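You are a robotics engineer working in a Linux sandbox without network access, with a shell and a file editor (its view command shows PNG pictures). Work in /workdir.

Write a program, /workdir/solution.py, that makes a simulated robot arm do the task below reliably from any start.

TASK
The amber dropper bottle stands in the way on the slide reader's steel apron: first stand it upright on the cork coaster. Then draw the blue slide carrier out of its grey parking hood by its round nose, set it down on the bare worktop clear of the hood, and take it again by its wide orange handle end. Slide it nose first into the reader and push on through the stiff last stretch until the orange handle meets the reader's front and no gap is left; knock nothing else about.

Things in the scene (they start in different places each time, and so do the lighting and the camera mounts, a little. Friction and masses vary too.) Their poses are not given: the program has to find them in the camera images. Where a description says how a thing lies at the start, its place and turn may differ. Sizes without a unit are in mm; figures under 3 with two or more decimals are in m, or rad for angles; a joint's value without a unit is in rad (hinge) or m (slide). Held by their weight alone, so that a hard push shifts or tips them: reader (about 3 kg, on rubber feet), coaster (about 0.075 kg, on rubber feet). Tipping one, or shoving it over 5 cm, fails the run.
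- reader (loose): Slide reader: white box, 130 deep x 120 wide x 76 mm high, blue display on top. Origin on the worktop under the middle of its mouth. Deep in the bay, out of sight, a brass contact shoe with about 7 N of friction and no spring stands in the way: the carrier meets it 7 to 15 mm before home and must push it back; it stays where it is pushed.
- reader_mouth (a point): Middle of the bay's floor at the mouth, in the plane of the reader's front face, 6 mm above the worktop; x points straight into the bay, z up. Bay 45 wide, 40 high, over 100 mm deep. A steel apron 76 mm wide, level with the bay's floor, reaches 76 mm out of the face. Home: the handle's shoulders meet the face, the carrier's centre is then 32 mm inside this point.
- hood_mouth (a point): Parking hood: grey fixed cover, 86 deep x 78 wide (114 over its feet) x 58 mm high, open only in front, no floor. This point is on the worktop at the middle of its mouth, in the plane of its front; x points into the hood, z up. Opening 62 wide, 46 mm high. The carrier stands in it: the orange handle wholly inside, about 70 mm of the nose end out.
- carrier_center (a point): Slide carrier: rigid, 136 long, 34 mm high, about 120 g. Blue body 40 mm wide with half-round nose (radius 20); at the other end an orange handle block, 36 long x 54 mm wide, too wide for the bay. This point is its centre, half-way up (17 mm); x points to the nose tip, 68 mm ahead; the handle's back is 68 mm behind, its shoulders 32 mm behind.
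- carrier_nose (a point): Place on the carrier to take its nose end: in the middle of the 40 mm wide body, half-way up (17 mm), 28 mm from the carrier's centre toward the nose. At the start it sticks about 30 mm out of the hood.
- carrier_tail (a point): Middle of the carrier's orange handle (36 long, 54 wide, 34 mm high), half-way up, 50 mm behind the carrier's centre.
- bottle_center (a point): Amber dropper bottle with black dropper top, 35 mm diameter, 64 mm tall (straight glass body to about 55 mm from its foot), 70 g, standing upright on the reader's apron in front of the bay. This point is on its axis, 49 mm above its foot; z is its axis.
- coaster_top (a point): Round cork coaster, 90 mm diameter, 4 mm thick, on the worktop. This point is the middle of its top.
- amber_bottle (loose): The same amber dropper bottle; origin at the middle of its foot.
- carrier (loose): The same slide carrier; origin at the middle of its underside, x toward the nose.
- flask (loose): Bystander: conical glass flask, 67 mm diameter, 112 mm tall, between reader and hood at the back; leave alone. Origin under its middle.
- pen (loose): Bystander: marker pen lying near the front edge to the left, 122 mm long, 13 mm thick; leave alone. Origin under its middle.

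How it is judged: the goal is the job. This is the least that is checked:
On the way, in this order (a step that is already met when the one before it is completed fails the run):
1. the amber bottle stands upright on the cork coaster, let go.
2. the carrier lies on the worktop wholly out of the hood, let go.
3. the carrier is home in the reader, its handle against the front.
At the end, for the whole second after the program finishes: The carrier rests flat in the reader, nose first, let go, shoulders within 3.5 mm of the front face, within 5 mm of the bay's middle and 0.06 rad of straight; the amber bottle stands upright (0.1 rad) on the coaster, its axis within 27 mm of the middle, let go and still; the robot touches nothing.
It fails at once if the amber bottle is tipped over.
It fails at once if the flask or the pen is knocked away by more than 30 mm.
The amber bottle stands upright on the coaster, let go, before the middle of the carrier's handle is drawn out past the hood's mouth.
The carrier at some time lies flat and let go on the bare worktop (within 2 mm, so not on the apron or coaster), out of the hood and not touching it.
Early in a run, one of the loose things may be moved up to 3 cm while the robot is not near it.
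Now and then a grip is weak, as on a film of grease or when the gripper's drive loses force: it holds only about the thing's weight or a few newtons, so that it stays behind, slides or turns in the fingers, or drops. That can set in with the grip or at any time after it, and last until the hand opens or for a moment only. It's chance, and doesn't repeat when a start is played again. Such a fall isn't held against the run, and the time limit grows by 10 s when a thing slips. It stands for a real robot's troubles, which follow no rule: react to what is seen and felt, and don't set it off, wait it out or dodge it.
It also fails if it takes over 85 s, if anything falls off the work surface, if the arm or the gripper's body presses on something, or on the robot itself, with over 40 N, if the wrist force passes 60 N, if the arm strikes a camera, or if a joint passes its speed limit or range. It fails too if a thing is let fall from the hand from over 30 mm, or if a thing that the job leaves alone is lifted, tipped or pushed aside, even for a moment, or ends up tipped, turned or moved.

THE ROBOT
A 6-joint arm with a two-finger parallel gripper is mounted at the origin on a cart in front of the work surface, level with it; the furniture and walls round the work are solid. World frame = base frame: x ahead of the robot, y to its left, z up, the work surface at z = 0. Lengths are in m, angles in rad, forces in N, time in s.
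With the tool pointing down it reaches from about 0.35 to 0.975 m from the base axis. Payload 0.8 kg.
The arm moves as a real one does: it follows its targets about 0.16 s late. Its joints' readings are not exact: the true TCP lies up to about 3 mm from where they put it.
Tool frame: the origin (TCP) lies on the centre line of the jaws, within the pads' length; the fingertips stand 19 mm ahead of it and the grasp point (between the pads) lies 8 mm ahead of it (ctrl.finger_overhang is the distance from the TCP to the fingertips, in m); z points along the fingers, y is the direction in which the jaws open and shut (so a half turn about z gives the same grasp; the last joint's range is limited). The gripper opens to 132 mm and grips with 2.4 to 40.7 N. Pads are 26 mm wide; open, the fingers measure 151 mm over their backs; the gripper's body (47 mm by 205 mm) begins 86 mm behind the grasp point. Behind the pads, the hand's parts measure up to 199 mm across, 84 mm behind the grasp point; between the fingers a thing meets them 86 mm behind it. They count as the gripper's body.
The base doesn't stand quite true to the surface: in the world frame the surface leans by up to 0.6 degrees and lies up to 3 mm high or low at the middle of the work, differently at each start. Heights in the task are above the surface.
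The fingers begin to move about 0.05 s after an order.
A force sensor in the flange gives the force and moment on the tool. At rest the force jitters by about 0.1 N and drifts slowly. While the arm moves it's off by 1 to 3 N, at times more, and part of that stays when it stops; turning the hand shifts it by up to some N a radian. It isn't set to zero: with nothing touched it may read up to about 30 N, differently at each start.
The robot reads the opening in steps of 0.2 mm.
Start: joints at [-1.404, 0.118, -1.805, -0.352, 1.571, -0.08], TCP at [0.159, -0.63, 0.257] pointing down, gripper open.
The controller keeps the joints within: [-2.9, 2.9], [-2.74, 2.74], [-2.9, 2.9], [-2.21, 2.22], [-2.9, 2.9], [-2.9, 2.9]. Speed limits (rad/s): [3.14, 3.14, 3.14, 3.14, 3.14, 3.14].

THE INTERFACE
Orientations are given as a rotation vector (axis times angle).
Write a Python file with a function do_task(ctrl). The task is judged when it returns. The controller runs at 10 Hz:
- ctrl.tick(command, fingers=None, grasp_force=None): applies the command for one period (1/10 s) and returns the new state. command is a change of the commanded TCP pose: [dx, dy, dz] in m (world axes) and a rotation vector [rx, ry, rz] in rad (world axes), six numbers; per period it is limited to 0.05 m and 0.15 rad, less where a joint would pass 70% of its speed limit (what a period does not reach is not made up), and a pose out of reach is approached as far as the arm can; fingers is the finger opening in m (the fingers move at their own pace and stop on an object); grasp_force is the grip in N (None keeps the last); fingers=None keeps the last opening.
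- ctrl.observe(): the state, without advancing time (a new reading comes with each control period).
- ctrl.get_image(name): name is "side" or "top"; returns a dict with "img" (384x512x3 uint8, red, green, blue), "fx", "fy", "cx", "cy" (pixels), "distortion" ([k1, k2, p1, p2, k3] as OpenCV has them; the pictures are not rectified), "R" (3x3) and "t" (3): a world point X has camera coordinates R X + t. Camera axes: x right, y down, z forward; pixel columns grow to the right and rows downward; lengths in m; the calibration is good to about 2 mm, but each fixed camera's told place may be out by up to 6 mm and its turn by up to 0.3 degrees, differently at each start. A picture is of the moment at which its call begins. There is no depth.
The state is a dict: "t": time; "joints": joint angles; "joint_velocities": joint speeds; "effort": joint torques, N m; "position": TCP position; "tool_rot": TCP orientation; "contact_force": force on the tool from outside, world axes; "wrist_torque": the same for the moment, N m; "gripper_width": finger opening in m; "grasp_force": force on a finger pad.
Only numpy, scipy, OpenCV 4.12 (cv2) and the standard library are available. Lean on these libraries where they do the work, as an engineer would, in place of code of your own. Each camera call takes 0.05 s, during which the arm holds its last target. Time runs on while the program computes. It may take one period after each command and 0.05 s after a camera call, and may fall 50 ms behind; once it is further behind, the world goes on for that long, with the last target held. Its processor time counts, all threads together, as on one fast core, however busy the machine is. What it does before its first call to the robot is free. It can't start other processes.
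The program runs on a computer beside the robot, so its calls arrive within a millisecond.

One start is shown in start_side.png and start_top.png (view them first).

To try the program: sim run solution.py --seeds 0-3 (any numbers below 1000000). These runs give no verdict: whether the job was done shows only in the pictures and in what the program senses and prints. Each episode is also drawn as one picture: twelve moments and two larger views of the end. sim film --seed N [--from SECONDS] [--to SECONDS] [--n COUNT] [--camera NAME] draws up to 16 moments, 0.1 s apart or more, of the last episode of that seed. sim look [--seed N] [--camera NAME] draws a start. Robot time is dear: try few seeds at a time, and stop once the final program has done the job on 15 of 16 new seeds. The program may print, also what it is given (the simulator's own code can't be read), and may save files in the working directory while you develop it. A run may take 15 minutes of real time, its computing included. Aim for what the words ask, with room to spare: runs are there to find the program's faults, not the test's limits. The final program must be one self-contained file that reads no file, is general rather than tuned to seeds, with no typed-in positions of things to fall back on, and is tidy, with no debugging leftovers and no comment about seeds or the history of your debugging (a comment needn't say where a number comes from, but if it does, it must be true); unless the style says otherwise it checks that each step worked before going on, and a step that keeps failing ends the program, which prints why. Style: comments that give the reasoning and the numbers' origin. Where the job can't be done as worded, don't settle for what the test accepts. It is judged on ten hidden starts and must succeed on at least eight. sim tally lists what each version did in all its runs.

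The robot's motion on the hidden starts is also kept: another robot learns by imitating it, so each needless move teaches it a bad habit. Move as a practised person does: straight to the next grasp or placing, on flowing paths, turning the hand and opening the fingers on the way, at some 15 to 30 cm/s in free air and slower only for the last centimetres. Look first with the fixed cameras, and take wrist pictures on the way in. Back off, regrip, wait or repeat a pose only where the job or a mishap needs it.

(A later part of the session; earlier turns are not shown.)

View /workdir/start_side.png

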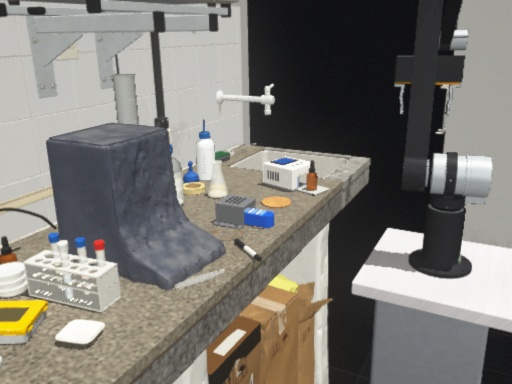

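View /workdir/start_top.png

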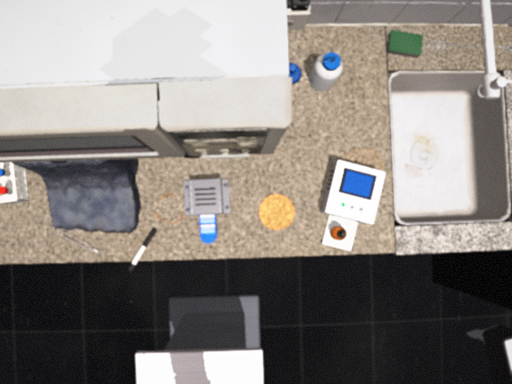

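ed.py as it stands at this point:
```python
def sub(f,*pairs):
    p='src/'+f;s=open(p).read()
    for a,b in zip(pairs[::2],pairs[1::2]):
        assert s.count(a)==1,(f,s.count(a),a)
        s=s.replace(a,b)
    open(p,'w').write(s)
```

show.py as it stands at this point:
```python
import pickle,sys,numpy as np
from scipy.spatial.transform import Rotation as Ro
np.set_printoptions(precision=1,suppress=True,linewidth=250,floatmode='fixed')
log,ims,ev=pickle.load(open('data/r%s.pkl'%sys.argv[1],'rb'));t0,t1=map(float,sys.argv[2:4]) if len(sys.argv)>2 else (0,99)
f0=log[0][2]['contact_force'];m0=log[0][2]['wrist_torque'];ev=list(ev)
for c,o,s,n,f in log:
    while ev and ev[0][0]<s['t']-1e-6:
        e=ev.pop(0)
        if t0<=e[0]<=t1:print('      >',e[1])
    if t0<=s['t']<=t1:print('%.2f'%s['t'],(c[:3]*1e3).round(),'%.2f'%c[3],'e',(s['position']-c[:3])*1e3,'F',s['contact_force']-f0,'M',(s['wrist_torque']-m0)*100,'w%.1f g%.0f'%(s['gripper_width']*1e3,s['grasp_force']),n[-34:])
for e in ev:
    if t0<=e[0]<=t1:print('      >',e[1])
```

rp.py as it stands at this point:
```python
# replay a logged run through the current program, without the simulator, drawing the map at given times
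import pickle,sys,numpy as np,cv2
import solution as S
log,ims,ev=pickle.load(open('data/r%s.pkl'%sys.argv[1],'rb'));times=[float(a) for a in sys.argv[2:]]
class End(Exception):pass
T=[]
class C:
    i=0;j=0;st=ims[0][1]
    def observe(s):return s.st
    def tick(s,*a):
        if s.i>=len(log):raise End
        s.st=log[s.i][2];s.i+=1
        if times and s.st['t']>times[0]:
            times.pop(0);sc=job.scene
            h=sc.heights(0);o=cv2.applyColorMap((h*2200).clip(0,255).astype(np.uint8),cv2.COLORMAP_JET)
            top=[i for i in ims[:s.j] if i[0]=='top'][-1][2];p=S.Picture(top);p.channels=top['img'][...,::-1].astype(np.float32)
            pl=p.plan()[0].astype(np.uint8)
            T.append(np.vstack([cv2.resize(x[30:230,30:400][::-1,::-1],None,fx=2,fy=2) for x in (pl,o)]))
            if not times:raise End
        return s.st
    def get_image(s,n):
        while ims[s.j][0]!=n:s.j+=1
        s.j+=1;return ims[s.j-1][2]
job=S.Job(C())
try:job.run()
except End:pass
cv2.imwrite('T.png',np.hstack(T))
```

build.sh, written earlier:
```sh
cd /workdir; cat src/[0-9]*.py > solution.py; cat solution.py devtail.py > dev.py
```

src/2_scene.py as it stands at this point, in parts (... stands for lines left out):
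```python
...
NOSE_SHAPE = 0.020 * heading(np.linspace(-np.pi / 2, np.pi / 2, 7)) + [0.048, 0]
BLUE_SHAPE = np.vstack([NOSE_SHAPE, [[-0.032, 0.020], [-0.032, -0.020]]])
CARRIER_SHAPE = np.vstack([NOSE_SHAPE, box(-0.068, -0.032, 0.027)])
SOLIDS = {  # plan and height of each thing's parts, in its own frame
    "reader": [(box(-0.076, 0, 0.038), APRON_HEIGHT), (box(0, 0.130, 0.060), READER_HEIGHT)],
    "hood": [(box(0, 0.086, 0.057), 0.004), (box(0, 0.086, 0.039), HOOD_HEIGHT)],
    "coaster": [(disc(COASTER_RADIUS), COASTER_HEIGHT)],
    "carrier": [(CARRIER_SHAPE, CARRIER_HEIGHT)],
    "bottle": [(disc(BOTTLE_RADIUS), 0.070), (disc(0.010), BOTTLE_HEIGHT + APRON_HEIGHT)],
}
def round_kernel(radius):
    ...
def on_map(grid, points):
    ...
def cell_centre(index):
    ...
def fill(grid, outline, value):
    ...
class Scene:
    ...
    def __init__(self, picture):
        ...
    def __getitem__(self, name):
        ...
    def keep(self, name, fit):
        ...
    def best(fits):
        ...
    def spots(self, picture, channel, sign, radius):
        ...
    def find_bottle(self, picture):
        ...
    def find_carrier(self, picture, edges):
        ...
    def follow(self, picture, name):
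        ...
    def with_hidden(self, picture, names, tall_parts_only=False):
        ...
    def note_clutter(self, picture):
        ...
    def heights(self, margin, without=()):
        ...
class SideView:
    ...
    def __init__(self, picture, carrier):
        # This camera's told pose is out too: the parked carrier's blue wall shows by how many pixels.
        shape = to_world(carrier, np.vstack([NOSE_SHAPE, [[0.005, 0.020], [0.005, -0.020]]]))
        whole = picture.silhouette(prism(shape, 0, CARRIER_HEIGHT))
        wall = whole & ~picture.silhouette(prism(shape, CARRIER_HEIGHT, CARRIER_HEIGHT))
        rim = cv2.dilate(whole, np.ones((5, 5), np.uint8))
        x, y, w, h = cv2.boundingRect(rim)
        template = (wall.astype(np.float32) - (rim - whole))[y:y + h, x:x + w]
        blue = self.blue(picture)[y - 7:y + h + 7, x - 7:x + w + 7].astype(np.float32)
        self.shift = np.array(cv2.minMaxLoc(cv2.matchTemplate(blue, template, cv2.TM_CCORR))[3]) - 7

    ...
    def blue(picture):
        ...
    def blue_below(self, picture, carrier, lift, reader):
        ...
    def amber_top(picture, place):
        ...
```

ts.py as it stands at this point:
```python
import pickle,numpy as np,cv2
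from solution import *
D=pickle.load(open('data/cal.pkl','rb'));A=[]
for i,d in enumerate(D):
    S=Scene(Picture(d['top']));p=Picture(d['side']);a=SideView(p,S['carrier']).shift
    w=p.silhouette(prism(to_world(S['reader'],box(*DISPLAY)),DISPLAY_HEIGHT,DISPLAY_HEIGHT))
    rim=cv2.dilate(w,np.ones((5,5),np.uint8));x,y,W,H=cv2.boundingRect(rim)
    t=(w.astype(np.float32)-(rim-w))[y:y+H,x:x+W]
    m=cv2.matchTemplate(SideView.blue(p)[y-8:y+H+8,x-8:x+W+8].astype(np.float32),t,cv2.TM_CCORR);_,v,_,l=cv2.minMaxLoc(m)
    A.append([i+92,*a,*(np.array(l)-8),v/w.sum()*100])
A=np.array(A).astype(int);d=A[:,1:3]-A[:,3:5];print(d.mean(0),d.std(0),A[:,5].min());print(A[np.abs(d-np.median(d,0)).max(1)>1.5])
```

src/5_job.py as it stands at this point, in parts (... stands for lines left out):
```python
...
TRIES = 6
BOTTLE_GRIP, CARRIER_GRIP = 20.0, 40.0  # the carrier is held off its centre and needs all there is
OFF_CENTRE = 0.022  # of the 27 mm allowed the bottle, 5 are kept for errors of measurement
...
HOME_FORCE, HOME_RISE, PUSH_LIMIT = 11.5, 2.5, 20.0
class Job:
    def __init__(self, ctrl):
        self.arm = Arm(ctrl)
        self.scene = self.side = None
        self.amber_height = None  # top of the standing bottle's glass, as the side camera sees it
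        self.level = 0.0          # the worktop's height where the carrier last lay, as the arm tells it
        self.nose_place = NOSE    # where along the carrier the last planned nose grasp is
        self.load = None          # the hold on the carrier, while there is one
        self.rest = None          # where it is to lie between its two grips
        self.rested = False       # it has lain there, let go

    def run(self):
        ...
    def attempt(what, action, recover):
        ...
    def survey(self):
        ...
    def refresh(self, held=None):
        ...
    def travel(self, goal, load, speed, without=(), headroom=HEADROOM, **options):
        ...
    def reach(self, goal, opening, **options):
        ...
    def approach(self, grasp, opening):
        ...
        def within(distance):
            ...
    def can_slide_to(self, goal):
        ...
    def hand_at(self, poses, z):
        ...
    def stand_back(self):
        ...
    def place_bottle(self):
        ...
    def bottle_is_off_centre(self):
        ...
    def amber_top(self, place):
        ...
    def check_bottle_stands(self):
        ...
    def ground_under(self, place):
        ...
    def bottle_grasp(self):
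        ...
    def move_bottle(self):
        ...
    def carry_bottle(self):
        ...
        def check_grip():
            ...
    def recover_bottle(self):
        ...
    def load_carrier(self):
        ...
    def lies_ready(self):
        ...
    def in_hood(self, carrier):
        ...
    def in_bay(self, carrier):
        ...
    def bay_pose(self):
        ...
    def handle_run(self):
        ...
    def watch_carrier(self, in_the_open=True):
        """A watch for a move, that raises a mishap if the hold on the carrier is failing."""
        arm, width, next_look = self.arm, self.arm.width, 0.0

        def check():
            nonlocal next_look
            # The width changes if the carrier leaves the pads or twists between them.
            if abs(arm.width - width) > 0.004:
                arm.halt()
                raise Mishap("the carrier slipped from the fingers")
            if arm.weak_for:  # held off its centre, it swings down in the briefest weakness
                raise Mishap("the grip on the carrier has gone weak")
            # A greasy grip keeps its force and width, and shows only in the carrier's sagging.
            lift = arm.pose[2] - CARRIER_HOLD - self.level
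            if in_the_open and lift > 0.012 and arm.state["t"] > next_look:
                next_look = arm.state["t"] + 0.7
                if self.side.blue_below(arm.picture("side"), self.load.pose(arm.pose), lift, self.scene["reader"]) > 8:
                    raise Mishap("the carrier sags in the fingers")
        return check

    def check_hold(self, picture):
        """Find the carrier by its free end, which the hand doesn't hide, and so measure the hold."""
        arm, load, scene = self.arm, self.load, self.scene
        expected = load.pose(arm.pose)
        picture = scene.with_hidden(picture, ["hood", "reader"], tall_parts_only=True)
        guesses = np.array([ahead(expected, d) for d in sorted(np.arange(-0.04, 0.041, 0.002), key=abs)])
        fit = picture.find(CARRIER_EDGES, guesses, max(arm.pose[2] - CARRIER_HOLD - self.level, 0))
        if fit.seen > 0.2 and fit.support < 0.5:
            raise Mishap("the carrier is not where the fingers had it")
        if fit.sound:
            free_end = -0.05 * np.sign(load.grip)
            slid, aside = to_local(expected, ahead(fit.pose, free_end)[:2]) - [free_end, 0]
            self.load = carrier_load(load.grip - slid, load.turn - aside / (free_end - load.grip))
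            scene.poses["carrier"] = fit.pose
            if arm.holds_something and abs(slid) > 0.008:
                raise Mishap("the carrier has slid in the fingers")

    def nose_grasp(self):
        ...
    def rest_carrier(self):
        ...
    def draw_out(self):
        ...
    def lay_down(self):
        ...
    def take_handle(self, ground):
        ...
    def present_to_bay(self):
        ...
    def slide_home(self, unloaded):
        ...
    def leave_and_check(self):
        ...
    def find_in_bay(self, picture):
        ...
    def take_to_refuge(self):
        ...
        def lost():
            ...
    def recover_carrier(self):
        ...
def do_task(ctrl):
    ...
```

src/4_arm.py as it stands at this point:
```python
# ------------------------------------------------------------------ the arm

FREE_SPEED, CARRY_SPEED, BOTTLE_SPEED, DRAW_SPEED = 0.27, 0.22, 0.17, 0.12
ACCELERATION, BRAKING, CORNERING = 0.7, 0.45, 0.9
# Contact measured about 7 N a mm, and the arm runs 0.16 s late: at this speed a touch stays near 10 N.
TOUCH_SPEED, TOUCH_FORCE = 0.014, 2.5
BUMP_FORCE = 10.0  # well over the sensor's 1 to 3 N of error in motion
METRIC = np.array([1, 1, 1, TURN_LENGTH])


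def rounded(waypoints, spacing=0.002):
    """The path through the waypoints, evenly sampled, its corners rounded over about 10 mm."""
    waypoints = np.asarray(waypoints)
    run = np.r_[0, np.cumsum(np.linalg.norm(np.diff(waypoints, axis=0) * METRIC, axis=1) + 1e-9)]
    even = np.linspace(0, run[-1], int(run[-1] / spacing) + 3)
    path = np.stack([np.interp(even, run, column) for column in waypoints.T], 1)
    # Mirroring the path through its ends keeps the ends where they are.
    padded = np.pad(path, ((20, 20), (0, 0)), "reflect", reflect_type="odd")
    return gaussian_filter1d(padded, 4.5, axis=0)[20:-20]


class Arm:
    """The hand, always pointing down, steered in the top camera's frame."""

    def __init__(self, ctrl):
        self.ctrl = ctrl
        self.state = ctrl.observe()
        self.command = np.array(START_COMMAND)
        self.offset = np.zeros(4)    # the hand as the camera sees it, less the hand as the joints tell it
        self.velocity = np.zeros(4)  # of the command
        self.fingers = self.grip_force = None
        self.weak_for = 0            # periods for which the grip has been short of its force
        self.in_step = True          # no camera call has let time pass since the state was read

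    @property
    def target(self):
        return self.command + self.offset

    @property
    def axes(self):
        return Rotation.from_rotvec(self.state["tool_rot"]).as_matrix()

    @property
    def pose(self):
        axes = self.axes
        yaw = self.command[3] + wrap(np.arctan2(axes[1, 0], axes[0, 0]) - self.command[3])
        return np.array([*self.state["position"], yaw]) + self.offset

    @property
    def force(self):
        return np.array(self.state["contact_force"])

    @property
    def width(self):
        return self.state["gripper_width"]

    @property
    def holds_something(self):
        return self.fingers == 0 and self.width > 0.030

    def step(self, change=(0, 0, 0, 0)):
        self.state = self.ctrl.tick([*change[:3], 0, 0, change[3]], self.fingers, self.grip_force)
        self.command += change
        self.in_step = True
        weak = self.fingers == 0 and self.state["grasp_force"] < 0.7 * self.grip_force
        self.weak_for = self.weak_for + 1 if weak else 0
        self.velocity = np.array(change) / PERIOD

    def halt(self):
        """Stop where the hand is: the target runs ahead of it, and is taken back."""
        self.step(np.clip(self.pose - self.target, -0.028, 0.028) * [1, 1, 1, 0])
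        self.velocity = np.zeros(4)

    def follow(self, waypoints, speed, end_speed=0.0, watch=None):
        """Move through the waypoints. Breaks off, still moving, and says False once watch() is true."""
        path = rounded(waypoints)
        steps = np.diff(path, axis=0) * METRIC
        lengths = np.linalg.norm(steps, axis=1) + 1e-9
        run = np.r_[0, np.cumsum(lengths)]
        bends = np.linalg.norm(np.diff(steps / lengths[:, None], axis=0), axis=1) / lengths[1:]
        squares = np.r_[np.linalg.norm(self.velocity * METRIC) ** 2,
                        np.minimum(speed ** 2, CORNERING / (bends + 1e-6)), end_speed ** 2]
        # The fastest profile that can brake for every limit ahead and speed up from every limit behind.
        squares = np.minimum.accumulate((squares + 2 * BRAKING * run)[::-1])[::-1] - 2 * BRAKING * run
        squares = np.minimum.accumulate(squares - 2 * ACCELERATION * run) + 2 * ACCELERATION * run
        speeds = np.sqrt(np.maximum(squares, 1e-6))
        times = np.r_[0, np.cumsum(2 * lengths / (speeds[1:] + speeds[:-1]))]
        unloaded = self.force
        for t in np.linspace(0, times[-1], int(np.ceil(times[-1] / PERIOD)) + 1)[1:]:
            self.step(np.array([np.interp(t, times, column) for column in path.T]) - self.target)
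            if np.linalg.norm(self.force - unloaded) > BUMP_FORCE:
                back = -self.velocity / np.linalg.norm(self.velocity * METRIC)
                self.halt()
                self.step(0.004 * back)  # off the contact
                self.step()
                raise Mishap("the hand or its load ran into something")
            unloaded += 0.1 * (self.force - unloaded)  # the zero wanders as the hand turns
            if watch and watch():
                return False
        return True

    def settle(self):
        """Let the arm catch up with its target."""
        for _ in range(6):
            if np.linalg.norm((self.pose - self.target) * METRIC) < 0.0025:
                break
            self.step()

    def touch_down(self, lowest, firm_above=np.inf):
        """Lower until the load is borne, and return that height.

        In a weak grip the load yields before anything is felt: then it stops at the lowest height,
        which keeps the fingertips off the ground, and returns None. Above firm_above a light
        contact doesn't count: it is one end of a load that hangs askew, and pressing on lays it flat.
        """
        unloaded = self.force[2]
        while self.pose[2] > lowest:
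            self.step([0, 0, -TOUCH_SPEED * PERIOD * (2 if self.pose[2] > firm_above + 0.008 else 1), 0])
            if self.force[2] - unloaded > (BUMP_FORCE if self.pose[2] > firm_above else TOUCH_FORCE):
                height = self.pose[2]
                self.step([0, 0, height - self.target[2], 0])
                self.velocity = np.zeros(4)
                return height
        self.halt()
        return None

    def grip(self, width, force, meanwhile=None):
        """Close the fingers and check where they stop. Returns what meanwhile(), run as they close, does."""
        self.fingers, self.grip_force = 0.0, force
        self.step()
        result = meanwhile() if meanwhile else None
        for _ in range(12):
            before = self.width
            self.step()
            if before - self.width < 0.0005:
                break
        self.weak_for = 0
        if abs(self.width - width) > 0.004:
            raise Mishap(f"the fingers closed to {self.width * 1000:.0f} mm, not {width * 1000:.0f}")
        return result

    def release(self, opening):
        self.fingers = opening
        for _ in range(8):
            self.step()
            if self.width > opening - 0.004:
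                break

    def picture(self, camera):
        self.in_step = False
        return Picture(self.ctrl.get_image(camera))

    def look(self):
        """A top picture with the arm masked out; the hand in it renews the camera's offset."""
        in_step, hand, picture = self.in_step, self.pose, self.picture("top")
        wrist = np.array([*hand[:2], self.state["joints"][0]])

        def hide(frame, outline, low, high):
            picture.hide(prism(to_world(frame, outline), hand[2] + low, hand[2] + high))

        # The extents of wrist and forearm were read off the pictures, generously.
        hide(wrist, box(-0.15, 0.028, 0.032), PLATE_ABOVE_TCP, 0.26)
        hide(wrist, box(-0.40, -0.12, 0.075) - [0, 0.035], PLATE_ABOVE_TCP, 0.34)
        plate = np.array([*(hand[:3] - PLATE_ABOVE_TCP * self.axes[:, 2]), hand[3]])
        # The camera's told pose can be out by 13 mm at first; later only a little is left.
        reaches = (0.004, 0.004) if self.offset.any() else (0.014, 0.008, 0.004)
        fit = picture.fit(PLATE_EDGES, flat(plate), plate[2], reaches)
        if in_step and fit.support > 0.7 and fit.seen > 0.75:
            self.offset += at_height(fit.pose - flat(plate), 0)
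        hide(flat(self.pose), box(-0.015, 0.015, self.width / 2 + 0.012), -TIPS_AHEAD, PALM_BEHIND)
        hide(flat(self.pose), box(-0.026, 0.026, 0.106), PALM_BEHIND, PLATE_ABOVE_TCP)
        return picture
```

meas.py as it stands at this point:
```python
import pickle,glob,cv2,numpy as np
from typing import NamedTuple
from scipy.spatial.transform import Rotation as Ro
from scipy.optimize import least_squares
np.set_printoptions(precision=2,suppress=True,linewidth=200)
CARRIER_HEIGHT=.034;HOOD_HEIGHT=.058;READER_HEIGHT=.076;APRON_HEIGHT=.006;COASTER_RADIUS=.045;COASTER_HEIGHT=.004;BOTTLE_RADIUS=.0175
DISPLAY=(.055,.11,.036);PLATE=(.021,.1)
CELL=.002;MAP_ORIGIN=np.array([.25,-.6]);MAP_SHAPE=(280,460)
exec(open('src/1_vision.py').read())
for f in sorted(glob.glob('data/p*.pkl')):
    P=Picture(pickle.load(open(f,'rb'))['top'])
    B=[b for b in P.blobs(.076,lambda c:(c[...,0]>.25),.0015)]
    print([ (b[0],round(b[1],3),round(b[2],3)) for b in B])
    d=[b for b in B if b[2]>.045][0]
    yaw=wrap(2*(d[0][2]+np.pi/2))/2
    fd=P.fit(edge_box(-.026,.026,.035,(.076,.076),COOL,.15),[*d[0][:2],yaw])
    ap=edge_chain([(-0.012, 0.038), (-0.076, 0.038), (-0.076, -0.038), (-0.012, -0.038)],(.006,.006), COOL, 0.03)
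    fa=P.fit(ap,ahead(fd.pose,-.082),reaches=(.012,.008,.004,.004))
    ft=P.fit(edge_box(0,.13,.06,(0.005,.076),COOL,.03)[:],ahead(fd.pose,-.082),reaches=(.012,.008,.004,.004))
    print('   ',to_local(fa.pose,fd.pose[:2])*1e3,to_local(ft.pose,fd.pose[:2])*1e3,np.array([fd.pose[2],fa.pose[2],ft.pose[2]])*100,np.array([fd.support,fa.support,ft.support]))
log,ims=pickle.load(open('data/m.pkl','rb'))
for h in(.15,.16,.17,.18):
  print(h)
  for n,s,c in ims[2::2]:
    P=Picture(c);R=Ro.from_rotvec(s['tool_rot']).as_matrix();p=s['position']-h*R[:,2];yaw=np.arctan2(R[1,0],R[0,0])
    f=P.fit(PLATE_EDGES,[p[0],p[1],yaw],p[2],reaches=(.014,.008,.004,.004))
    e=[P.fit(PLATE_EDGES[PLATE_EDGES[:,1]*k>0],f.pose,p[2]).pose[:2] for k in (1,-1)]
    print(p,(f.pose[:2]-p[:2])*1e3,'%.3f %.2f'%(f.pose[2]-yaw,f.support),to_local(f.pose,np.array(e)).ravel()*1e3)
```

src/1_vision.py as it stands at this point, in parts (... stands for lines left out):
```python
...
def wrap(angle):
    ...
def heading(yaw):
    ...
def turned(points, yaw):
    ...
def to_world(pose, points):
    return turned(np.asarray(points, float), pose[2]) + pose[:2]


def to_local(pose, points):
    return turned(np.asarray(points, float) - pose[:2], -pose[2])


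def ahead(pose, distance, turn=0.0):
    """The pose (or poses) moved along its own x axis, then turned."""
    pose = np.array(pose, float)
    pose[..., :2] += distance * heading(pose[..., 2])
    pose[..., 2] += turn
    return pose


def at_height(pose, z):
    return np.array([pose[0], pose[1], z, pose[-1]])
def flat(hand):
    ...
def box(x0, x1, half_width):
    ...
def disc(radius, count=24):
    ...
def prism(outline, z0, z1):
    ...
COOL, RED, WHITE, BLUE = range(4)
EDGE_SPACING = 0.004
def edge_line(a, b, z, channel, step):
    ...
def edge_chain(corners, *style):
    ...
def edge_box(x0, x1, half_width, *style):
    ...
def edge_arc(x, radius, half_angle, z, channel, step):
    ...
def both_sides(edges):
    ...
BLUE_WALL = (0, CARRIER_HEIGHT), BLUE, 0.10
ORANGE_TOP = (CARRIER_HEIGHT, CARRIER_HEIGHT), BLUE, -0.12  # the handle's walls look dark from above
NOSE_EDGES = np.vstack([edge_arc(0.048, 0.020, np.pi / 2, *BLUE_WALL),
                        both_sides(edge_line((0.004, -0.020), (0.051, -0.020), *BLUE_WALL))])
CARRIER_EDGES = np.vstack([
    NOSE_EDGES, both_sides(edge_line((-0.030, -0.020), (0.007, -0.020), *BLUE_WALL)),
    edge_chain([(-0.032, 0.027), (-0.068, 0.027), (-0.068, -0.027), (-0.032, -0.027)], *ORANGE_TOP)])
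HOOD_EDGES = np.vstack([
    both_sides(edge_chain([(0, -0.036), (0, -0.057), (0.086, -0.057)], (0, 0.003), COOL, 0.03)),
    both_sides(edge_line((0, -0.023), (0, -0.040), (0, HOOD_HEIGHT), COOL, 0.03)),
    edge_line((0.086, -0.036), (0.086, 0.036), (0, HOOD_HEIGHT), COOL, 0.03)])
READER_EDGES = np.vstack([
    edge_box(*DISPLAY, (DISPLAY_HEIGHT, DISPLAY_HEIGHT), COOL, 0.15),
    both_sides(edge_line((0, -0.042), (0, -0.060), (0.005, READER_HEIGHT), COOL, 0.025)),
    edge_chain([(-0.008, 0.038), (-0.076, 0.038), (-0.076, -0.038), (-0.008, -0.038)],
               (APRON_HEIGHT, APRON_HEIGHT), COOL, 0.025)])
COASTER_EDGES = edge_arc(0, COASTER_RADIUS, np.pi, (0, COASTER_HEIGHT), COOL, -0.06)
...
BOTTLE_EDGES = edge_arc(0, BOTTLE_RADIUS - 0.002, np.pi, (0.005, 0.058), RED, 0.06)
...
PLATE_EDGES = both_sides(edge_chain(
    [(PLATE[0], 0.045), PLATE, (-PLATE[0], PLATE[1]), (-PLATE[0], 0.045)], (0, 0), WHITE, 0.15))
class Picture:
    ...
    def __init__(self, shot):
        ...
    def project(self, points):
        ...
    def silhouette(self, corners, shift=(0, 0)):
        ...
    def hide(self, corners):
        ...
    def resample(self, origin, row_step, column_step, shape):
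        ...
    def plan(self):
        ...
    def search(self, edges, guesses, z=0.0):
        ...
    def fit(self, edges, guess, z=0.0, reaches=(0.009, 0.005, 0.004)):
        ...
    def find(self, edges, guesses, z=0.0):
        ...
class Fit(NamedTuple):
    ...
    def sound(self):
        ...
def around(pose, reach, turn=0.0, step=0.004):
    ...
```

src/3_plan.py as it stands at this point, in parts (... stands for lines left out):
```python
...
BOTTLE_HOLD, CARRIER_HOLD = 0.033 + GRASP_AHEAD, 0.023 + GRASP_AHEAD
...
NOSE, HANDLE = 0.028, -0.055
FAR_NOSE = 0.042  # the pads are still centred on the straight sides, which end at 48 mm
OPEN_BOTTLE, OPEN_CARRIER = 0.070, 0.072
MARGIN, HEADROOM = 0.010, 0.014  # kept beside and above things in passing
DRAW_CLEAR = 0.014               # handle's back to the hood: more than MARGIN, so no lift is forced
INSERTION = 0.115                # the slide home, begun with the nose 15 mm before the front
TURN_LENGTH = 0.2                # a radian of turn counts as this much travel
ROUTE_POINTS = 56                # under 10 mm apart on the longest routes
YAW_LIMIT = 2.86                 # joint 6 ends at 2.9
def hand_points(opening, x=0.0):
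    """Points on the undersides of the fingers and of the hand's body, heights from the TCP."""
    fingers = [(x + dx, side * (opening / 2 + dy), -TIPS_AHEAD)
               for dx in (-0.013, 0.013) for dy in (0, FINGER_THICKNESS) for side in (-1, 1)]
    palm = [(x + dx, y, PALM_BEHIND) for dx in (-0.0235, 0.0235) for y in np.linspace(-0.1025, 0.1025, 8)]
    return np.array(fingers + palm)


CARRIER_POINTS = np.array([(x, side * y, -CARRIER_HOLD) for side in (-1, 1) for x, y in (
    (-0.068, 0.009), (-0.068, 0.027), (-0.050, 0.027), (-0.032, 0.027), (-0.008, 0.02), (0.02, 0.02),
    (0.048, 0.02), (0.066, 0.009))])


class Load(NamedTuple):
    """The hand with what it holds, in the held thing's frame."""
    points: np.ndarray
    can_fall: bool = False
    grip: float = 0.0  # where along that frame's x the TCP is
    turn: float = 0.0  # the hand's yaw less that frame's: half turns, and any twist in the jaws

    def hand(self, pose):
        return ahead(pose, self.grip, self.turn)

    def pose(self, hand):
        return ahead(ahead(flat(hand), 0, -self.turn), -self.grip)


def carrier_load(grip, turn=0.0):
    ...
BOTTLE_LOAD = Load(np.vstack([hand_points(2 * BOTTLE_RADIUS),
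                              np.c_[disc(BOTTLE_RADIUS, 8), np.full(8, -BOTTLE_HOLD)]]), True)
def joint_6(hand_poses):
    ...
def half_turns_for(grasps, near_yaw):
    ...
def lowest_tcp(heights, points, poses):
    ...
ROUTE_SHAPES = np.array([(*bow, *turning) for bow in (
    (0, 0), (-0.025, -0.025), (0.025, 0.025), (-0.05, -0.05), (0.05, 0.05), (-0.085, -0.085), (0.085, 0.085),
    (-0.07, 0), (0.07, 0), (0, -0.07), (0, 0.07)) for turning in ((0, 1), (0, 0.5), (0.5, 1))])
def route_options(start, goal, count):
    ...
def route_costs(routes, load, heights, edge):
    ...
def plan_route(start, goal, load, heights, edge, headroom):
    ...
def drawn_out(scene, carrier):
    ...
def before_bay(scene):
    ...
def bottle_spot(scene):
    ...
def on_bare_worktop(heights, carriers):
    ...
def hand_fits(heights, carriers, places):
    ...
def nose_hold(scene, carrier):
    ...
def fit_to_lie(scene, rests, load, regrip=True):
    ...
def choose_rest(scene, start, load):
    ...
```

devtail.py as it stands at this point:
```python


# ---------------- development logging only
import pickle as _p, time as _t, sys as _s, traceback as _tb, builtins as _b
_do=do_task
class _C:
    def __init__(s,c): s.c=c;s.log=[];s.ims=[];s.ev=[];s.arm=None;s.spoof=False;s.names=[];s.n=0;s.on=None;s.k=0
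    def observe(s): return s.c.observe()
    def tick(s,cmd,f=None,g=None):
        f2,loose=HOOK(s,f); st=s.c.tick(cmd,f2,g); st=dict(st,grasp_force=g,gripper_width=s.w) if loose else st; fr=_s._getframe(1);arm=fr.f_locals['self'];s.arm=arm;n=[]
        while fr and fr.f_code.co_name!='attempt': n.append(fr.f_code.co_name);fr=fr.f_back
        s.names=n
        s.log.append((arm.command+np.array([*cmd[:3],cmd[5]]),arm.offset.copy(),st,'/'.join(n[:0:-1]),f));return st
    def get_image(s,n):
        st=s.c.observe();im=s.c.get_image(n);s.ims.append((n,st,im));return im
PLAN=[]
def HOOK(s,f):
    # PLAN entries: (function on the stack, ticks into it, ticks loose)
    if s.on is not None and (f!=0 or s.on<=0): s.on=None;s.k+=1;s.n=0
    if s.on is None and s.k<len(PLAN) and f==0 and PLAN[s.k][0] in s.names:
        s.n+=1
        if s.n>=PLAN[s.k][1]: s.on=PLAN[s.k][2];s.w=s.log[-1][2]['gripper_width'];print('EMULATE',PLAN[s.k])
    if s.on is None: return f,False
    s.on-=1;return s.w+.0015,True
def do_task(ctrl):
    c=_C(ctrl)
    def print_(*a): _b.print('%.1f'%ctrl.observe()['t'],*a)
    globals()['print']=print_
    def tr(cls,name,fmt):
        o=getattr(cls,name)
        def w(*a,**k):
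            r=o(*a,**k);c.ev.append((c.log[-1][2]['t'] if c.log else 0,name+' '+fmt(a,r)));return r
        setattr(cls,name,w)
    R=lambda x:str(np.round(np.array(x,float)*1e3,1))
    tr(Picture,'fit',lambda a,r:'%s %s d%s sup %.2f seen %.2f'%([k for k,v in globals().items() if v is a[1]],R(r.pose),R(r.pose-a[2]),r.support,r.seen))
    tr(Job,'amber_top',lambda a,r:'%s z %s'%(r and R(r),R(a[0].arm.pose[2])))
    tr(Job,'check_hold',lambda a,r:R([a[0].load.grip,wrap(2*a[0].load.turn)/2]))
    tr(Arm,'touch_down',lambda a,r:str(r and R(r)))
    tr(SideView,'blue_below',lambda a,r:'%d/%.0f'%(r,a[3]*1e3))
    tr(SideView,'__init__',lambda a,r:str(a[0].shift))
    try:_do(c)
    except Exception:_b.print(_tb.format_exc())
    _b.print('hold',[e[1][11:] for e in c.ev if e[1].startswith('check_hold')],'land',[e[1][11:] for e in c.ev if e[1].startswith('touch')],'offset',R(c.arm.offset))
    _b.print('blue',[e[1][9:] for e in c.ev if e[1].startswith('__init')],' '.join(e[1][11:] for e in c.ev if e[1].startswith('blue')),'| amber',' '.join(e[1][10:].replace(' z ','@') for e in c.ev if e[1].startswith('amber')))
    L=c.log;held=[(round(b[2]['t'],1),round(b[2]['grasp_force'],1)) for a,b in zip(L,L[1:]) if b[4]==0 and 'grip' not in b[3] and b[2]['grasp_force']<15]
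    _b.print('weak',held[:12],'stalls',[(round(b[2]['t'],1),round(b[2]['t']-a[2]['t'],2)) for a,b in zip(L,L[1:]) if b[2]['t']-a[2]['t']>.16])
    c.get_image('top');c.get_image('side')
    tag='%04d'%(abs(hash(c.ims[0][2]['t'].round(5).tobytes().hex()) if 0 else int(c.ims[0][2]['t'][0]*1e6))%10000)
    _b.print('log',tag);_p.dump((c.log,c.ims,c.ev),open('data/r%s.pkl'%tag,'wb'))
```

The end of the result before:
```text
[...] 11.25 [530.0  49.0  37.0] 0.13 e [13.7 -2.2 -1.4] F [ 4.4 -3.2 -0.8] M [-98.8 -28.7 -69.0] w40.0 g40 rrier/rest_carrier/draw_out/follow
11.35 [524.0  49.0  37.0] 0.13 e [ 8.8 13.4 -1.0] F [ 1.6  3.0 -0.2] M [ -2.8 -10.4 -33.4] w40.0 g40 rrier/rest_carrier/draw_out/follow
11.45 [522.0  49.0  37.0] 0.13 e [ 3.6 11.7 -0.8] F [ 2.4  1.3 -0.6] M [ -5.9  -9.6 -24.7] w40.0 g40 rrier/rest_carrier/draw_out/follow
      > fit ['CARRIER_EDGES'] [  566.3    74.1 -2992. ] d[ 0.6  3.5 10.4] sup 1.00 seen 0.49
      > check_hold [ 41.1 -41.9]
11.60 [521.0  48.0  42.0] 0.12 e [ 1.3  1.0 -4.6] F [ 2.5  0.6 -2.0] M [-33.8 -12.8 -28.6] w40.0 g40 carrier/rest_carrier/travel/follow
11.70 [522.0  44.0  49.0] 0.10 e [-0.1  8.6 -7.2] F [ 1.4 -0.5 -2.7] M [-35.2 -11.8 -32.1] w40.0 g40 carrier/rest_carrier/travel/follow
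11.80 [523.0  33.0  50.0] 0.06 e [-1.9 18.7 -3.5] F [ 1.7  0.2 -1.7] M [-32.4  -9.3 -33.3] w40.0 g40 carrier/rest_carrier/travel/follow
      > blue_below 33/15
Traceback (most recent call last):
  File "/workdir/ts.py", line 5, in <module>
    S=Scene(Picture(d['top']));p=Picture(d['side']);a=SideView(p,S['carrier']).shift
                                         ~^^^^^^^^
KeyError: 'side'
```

```bash
cd /workdir && sed -i "s/^D=pickle.*/import glob;D=[d for d in pickle.load(open('data\/cal.pkl','rb')) if 'side' in d]+[dict(top=m[0][2],side=m[1][2]) for m in (pickle.load(open(f,'rb'))[1] for f in sorted(glob.glob('data\/r*.pkl')))];A=[]/; s/print(A\[np.abs.*/print(A)/" ts.py && python3 ts.py
```

```text
[ 0.25925926 -1.77777778] [1.40350336 0.95581392] 43
[[ 92   1   2   1   3  75]
 [ 93  -2  -1   0  -1  75]
 [ 94   1  -2   0   0  67]
 [ 95  -1   1  -2   3  69]
 [ 96  -3  -2  -3   1  66]
 [ 97   0  -1   0   1  70]
 [ 98  -1  -3   0  -1  70]
 [ 99  -2  -2  -2   1  70]
 [100  -3  -2  -3   1  66]
 [101   0  -1   0   1  70]
 [102  -1  -3   0  -1  70]
 [103  -1   1  -2   3  69]
 [104   6  -1   1   2  70]
 [105  -6  -2  -8  -1  43]
 [106  -2  -1   0  -1  75]
 [107   3  -3   1  -1  64]
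 [108   1  -2   0   0  67]
 [109  -3   0  -2   1  47]
 [110   0  -3  -1  -1  59]
 [111  -1   1   0   1  77]
 [112  -2  -2  -2   1  70]
 [113  -2   0  -3   1  69]
 [114  -2  -2  -3   0  67]
 [115   1  -2   0   1  73]
 [116   0   0   0   0  95]
 [117  -2  -2  -1   0  76]
 [118  -3   3  -2   5  69]]
```

```bash
cd /workdir && python3 - <<'E'
from ed import sub
sub('2_scene.py','''        self.shift = np.array(cv2.minMaxLoc(cv2.matchTemplate(blue, template, cv2.TM_CCORR))[3]) - 7
''','''        _, match, _, where = cv2.minMaxLoc(cv2.matchTemplate(blue, template, cv2.TM_CCORR))
        self.shift = np.array(where) - 7
        self.match = match / wall.sum()
''')
E
sh build.sh; sed -i 's/a=SideView(p,S\[.carrier.\]).shift/V=SideView(p,S["carrier"]);a=V.shift/; s/v\/w.sum()\*100/V.match*100/' ts.py; python3 ts.py
```

```text
[ 0.25925926 -1.77777778] [1.40350336 0.95581392] 45
[[ 92   1   2   1   3  88]
 [ 93  -2  -1   0  -1  89]
 [ 94   1  -2   0   0  89]
 [ 95  -1   1  -2   3  88]
 [ 96  -3  -2  -3   1  87]
 [ 97   0  -1   0   1  90]
 [ 98  -1  -3   0  -1  86]
 [ 99  -2  -2  -2   1  91]
 [100  -3  -2  -3   1  87]
 [101   0  -1   0   1  90]
 [102  -1  -3   0  -1  86]
 [103  -1   1  -2   3  88]
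 [104   6  -1   1   2  53]
 [105  -6  -2  -8  -1  89]
 [106  -2  -1   0  -1  89]
 [107   3  -3   1  -1  90]
 [108   1  -2   0   0  89]
 [109  -3   0  -2   1  86]
 [110   0  -3  -1  -1  84]
 [111  -1   1   0   1  91]
 [112  -2  -2  -2   1  91]
 [113  -2   0  -3   1  86]
 [114  -2  -2  -3   0  85]
 [115   1  -2   0   1  71]
 [116   0   0   0   0  45]
 [117  -2  -2  -1   0  87]
 [118  -3   3  -2   5  86]]
```

```bash
cd /workdir && python3 - <<'E'
from ed import sub
sub('2_scene.py','''        self.shift = np.array(where) - 7
        self.match = match / wall.sum()
''','''        self.shift = np.array(where) - 9
        # A carrier in full view matched over 0.84 of its wall; behind the dust cover, 0.71 or less.
        self.aligned = match > 0.78 * wall.sum()
''','[y - 7:y + h + 7, x - 7:x + w + 7]','[y - 9:y + h + 9, x - 9:x + w + 9]')
sub('5_job.py','''            if in_the_open and lift > 0.012 and arm.state["t"] > next_look:
                next_look = arm.state["t"] + 0.7
                if self.side.blue_below(arm.picture("side"), self.load.pose(arm.pose), lift, self.scene["reader"]) > 8:
                    raise''','''            if in_the_open and side.aligned and self.sags < 2 and lift > 0.012 and arm.state["t"] > next_look:
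                next_look = arm.state["t"] + 0.7
                if side.blue_below(arm.picture("side"), self.load.pose(arm.pose), lift, self.scene["reader"]) > 12:
                    self.sags += 1
                    raise''','arm, width, next_look = self.arm, self.arm.width, 0.0','arm, side, width, next_look = self.arm, self.side, self.arm.width, 0.0',
'''        self.rested = False ''','''        self.sags = 0             # times it was seen to sag; after two the camera is the likelier culprit
        self.rested = False ''')
sub('4_arm.py','''        unloaded = self.force
        for t in''','''        # A move may begin in a light contact, and leaving that is no bump: so the last move's
        # reading counts as unloaded too.
        unloaded = np.array([self.force, self.force_in_motion])
        for t in''','''            if np.linalg.norm(self.force - unloaded) > BUMP_FORCE:''','''            if np.linalg.norm(self.force - unloaded, axis=1).min() > BUMP_FORCE:''',
'''the zero wanders as the hand turns
''','''the zero wanders as the hand turns
            self.force_in_motion = unloaded[1]
''','''        self.fingers = self.grip_force = None
''','''        self.force_in_motion = self.force  # smoothed over the last move
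        self.fingers = self.grip_force = None
''')
E
sh build.sh; python3 show.py 4467 0 0; python3 show.py 4263 12 19.6 | grep -v ">" | awk 'NR%3==0' | cut -c1-40,110-160; python3 rp.py 4263 1 8
```

View /workdir/pics/film_32_10.png

View /workdir/pics/film_32_11.png

```text
      > fit ['PLATE_EDGES'] [  152.5  -630.6 -1358.8] d[ -4.5  -1.6 -33.1] sup 1.00 seen 0.19
      > fit ['COASTER_EDGES'] [ 508.8 -124.1    0. ] d[-1.2 -2.1  0. ] sup 0.99 seen 1.00
      > fit ['COASTER_EDGES'] [ 516.4 -333.4    0. ] d[0.4 0.6 0. ] sup 0.07 seen 1.00
      > fit ['BOTTLE_EDGES'] [ 538.6 -308.     0. ] d[-1.4  2.   0. ] sup 1.00 seen 1.00
      > fit ['BOTTLE_EDGES'] [466. -46.  -0.] d[-0. -0. -0.] sup 0.04 seen 1.00
      > fit ['READER_EDGES'] [ 586.9 -299.5    2.8] d[-1.7 -1.4  2.8] sup 0.93 seen 1.00
      > fit ['NOSE_EDGES'] [ 601.7   48.4 3053.3] d[ -2.2  -0.4 -26.7] sup 1.00 seen 1.00
      > fit ['NOSE_EDGES'] [542.8  53.5 -86.6] d[-5.8 -1.7 53.4] sup 0.76 seen 1.00
      > fit ['HOOD_EDGES'] [607.2  47.6 -61.4] d[ 3.4 -0.7 26.9] sup 0.45 seen 1.00
      > __init__ [ 0 -3]
12.20 [ 490.0 -172.0   29.0] -0.39 e [ 0_carrier/lay_down/w/touch_down
12.50 [ 490.0 -172.0   32.0] -0.39 e [ 1rest_carrier/lay_down/release
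12.85 [ 493.0 -173.0   32.0] -0.39 e [-3r/take_handle/approach/follow
13.15 [ 535.0 -191.0   32.0] -0.40 e [-2rier/take_handle/approach/follow
13.45 [ 565.0 -204.0   32.0] -0.40 e [-1rier/take_handle/approach/follow
13.75 [ 567.0 -205.0   32.0] -0.40 e [-1r/take_handle/approach/settle
14.05 [ 567.0 -205.0   32.0] -0.40 e [-0_carrier/take_handle/grip
14.35 [ 564.0 -213.0   46.0] -0.48 e [ -rier/present_to_bay/travel/follow
14.65 [ 554.0 -239.0   52.0] -0.76 e [ 5r/present_to_bay/travel/follow
15.00 [ 540.0 -263.0   58.0] -1.05 e [ 6r/present_to_bay/travel/follow
15.30 [ 523.0 -284.0   63.0] -1.34 e [11r/present_to_bay/travel/follow
15.65 [ 505.0 -300.0   69.0] -1.64 e [11resent_to_bay/travel/follow
15.95 [ 487.0 -311.0   75.0] -1.95 e [11r/present_to_bay/travel/follow
16.30 [ 471.0 -318.0   81.0] -2.26 e [ 8r/present_to_bay/travel/follow
16.60 [ 458.0 -320.0   88.0] -2.58 e [ 8r/present_to_bay/travel/follow
16.90 [ 450.0 -320.0   94.0] -2.90 e [ 5r/present_to_bay/travel/follow
17.25 [ 447.0 -319.0  100.0] -3.22 e [ 3r/present_to_bay/travel/follow
17.55 [ 448.0 -318.0   98.0] -3.40 e [ 1r/present_to_bay/travel/follow
17.90 [ 448.0 -318.0   59.0] -3.42 e [ 0r/present_to_bay/travel/follow
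18.25 [ 449.0 -319.0   47.0] -3.41 e [-1_carrier/present_to_bay/follow
18.55 [ 452.0 -320.0   40.0] -3.41 e [-2er/present_to_bay/w/touch_down
18.85 [ 452.0 -320.0   36.0] -3.41 e [-0present_to_bay/w/touch_down
19.15 [ 452.0 -320.0   41.0] -3.41 e [ 1_carrier/present_to_bay
19.45 [ 468.0 -325.0   43.0] -3.41 e [-1_carrier/slide_home
```

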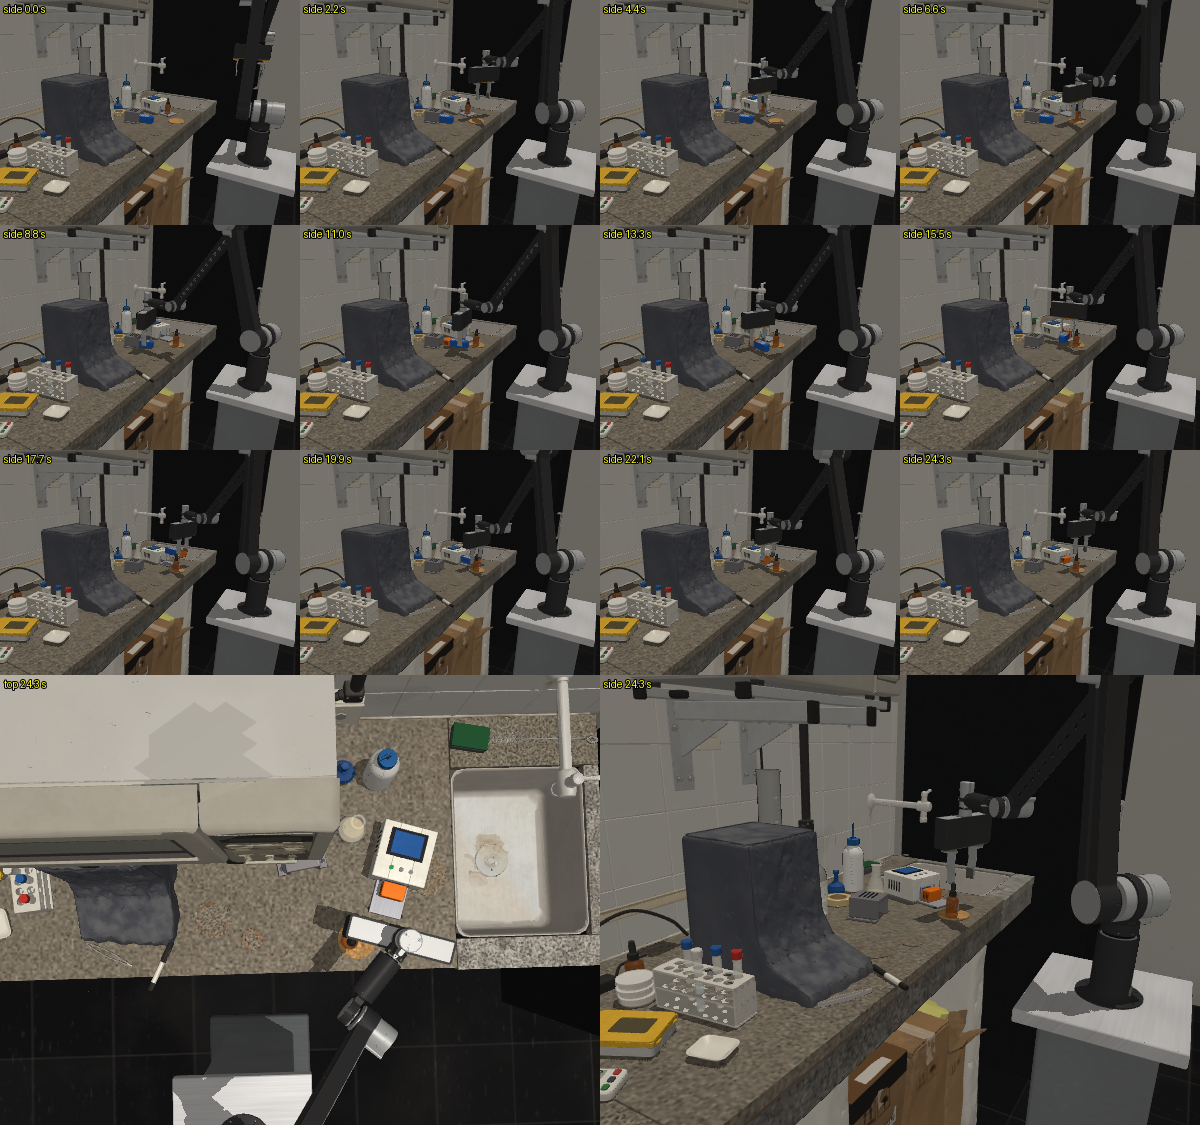

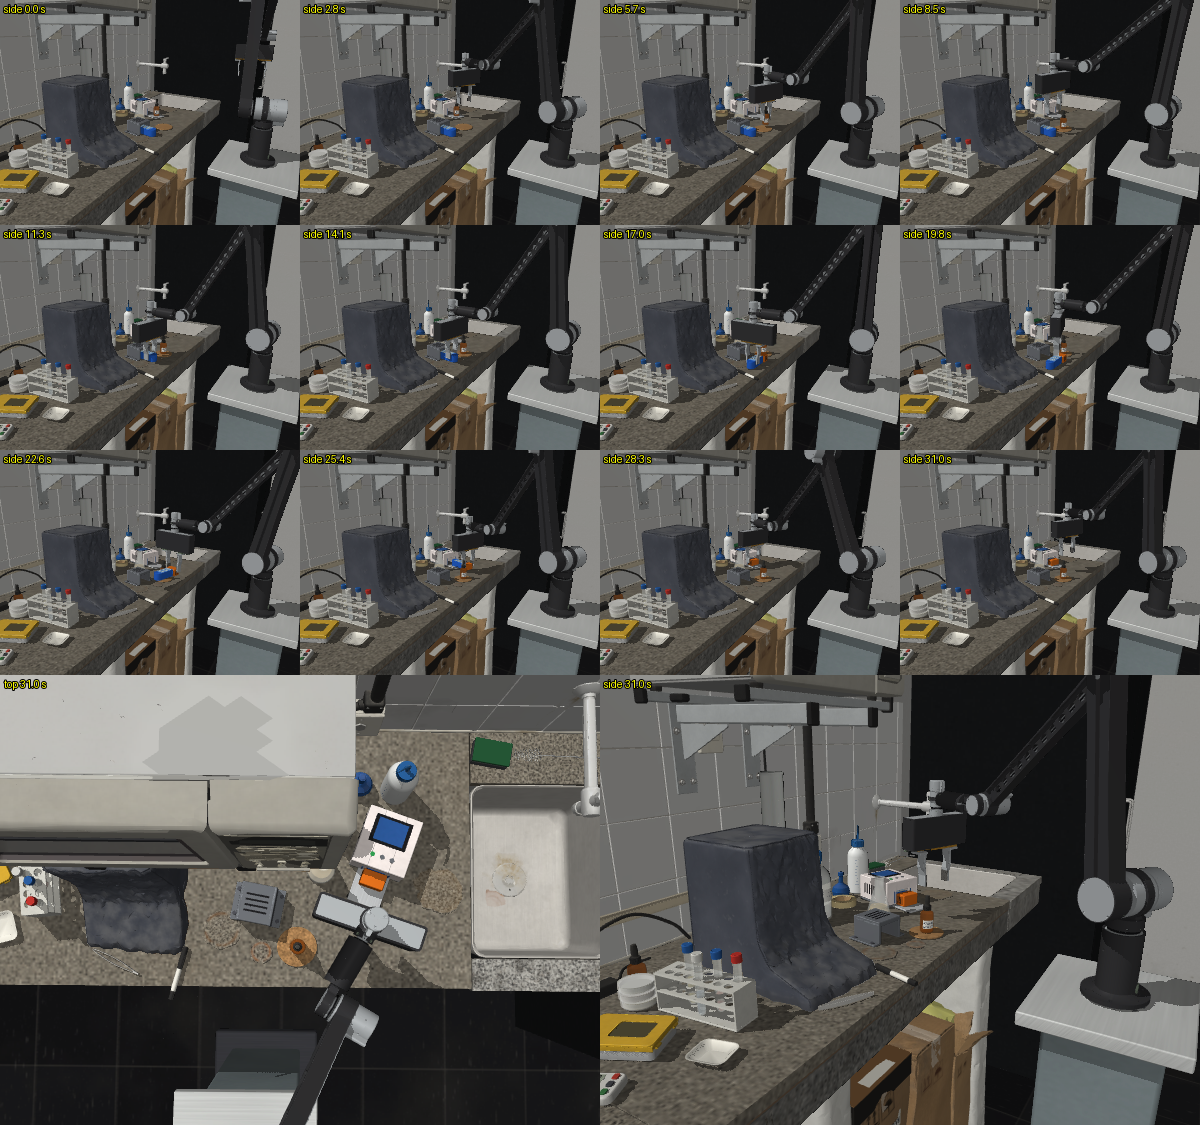

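```bash
cd /workdir && python3 - <<'E'
from ed import sub
sub('1_vision.py','''def ahead(pose, distance, turn=0.0):
    """The pose (or poses) moved along its own x axis, then turned."""
    pose = np.array(pose, float)
    pose[..., :2] += distance * heading(pose[..., 2])
''','''def ahead(pose, distance, turn=0.0, aside=0.0):
    """The pose (or poses) moved along its own axes, then turned."""
    pose = np.array(pose, float)
    pose[..., :2] += turned(np.array([distance, aside]), pose[..., 2])
''')
sub('3_plan.py','''    grip: float = 0.0  # where along that frame's x the TCP is
    turn: float = 0.0  # the hand's yaw less that frame's: half turns, and any twist in the jaws
''','''    grip: float = 0.0   # the TCP's x in that frame
    turn: float = 0.0   # the hand's yaw less that frame's: whole half turns, as the jaws square what they hold
    aside: float = 0.0  # the TCP's y in that frame, as the camera sees it
''','ahead(pose, self.grip, self.turn)','ahead(pose, self.grip, self.turn, self.aside)','-self.turn), -self.grip)','-self.turn), -self.grip, aside=-self.aside)')
sub('5_job.py','self.load = carrier_load(load.grip - slid, load.turn - aside / (free_end - load.grip))','self.load = load._replace(grip=load.grip - slid, aside=load.aside - aside)')
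E
sed -i 's/R(\[a\[0\].load.grip,wrap(2\*a\[0\].load.turn)\/2\])/R([a[0].load.grip,a[0].load.aside])/' devtail.py
sh build.sh; sim run dev.py --seeds 172,13-16
```

```text
seed 172: ran (24.5 s)
  peaks (forces smoothed over 0.04 s; joint_speed as a share of its limit): {'wrist_N': 13.86, 'joint_speed': 0.41}
  printed:
    23.1 The carrier is home (gap seen: 1.8 mm).
    hold ['[41.   3.7]', '[44.5  7.5]', '[-51.5  -0.6]'] land ['45.3', '32.8', '41.4'] offset [ 1.1  3.6  0.  -7.8]
    blue ['[ 6 -1]']  | amber 55.0@47.9 69.0@61.5 69.0@61.8 68.0@60.5 68.0@60.3 53.0@63.5
    weak [] stalls []
    log 3019
seed 13: ran (24.1 s)
  peaks (forces smoothed over 0.04 s; joint_speed as a share of its limit): {'wrist_N': 13.28, 'joint_speed': 0.38}
  printed:
    22.7 The carrier is home (gap seen: 0.5 mm).
    hold ['[27.4  0.4]', '[28.2  1.8]', '[-54.4  -0.2]'] land ['46.8', '32.5', '38.1'] offset [  1.2   2.1   0.  -15.2]
    blue ['[ 2 -1]'] 0/13 0/15 0/19 0/79 0/85 0/90 0/61 | amber 62.0@47.9 76.0@62.2 76.0@61.6 75.0@60.3 70.0@56.2 62.0@66.3
    weak [] stalls [(5.9, 0.2)]
    log 0765
seed 14: ran (29.95 s)
  peaks (forces smoothed over 0.04 s; joint_speed as a share of its limit): {'wrist_N': 12.9, 'joint_speed': 0.3}
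  printed:
    10.0 Trying to load the carrier into the reader: the grip on the carrier has gone weak.
    13.7 Trying to load the carrier into the reader: the carrier has slid in the fingers.
    28.6 The carrier is home (gap seen: 2.1 mm).
    hold ['[42.  0.]', '[40.3  3.5]', '[28.9  3.7]', '[31.3  8.6]', '[-52.6  -0.5]'] land ['45.3', 'None', '31.6', '31.9', '39.6'] offset [-2.9  5.9  0.  -9.9]
    blue ['[-2 -2]'] 0/15 0/15 0/14 0/19 0/20 0/19 | amber 61.0@47.7 76.0@62.6 76.0@61.8 75.0@60.8 74.0@59.6 70.0@55.1 61.0@62.8
    weak [(10.0, 5.0), (10.1, 3.6), (10.2, 3.5), (10.3, 3.5), (10.4, 3.5), (10.5, 3.5), (10.6, 3.5), (10.7, 3.5), (10.8, 3.5), (10.9, 3.5), (11.0, 3.5), (11.1, 3.5)] stalls [(6.0, 0.2)]
    log 1896
seed 15: ran (32.1 s, 0.05 s of it while the program computed)
  peaks (forces smoothed over 0.04 s; joint_speed as a share of its limit): {'wrist_N': 13.5, 'joint_speed': 0.37}
  printed:
    30.7 The carrier is home (gap seen: 0.8 mm).
    hold ['[28.2 -1. ]', '[28.2  1.2]', '[-50.4   1.5]'] land ['46.8', '45.9', '31.1', '36.0'] offset [-1.5  2.3  0.  -7.9]
    blue ['[0 0]'] 0/13 0/15 0/12 0/12 0/19 0/20 0/20 | amber 55.0@47.9 64.0@57.2 69.0@60.8 66.0@58.3 66.0@59.0 55.0@65.2 54.0@45.8 61.0@52.5 55.0@64.7
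    weak [] stalls [(25.9, 0.2)]
    log 8356
seed 16: ran (26.7 s)
  peaks (forces smoothed over 0.04 s; joint_speed as a share of its limit): {'wrist_N': 13.24, 'joint_speed': 0.37}
  printed:
    10.0 Trying to load the carrier into the reader: the grip on the carrier has gone weak.
    25.3 The carrier is home (gap seen: 1.9 mm).
    hold ['[28.  0.]', '[30.5 -0.6]', '[33.5  1.2]', '[-54.3   3.9]'] land ['45.0', 'None', '32.5', '38.8'] offset [ -4.8  -3.8   0.  -11.3]
    blue ['[-3 -3]'] 0/13 0/15 0/13 0/14 0/19 0/20 | amber 70.0@48.0 83.0@61.1 83.0@61.8 81.0@60.5 81.0@60.1 67.0@62.7
    weak [(10.0, 6.8), (10.1, 5.6), (10.2, 5.6), (10.3, 5.6), (10.4, 5.6), (10.5, 5.6), (10.6, 5.6), (10.7, 5.6), (10.8, 5.6), (10.9, 5.6), (11.0, 5.6), (11.1, 5.6)] stalls []
    log 7415
seed 13 drawn, picture: /workdir/pics/film_40_13.png
seed 14 drawn, picture: /workdir/pics/film_40_14.png
seed 15 drawn, picture: /workdir/pics/film_40_15.png
seed 16 drawn, picture: /workdir/pics/film_40_16.png
seed 172 drawn, picture: /workdir/pics/film_40_172.png
5 run
```

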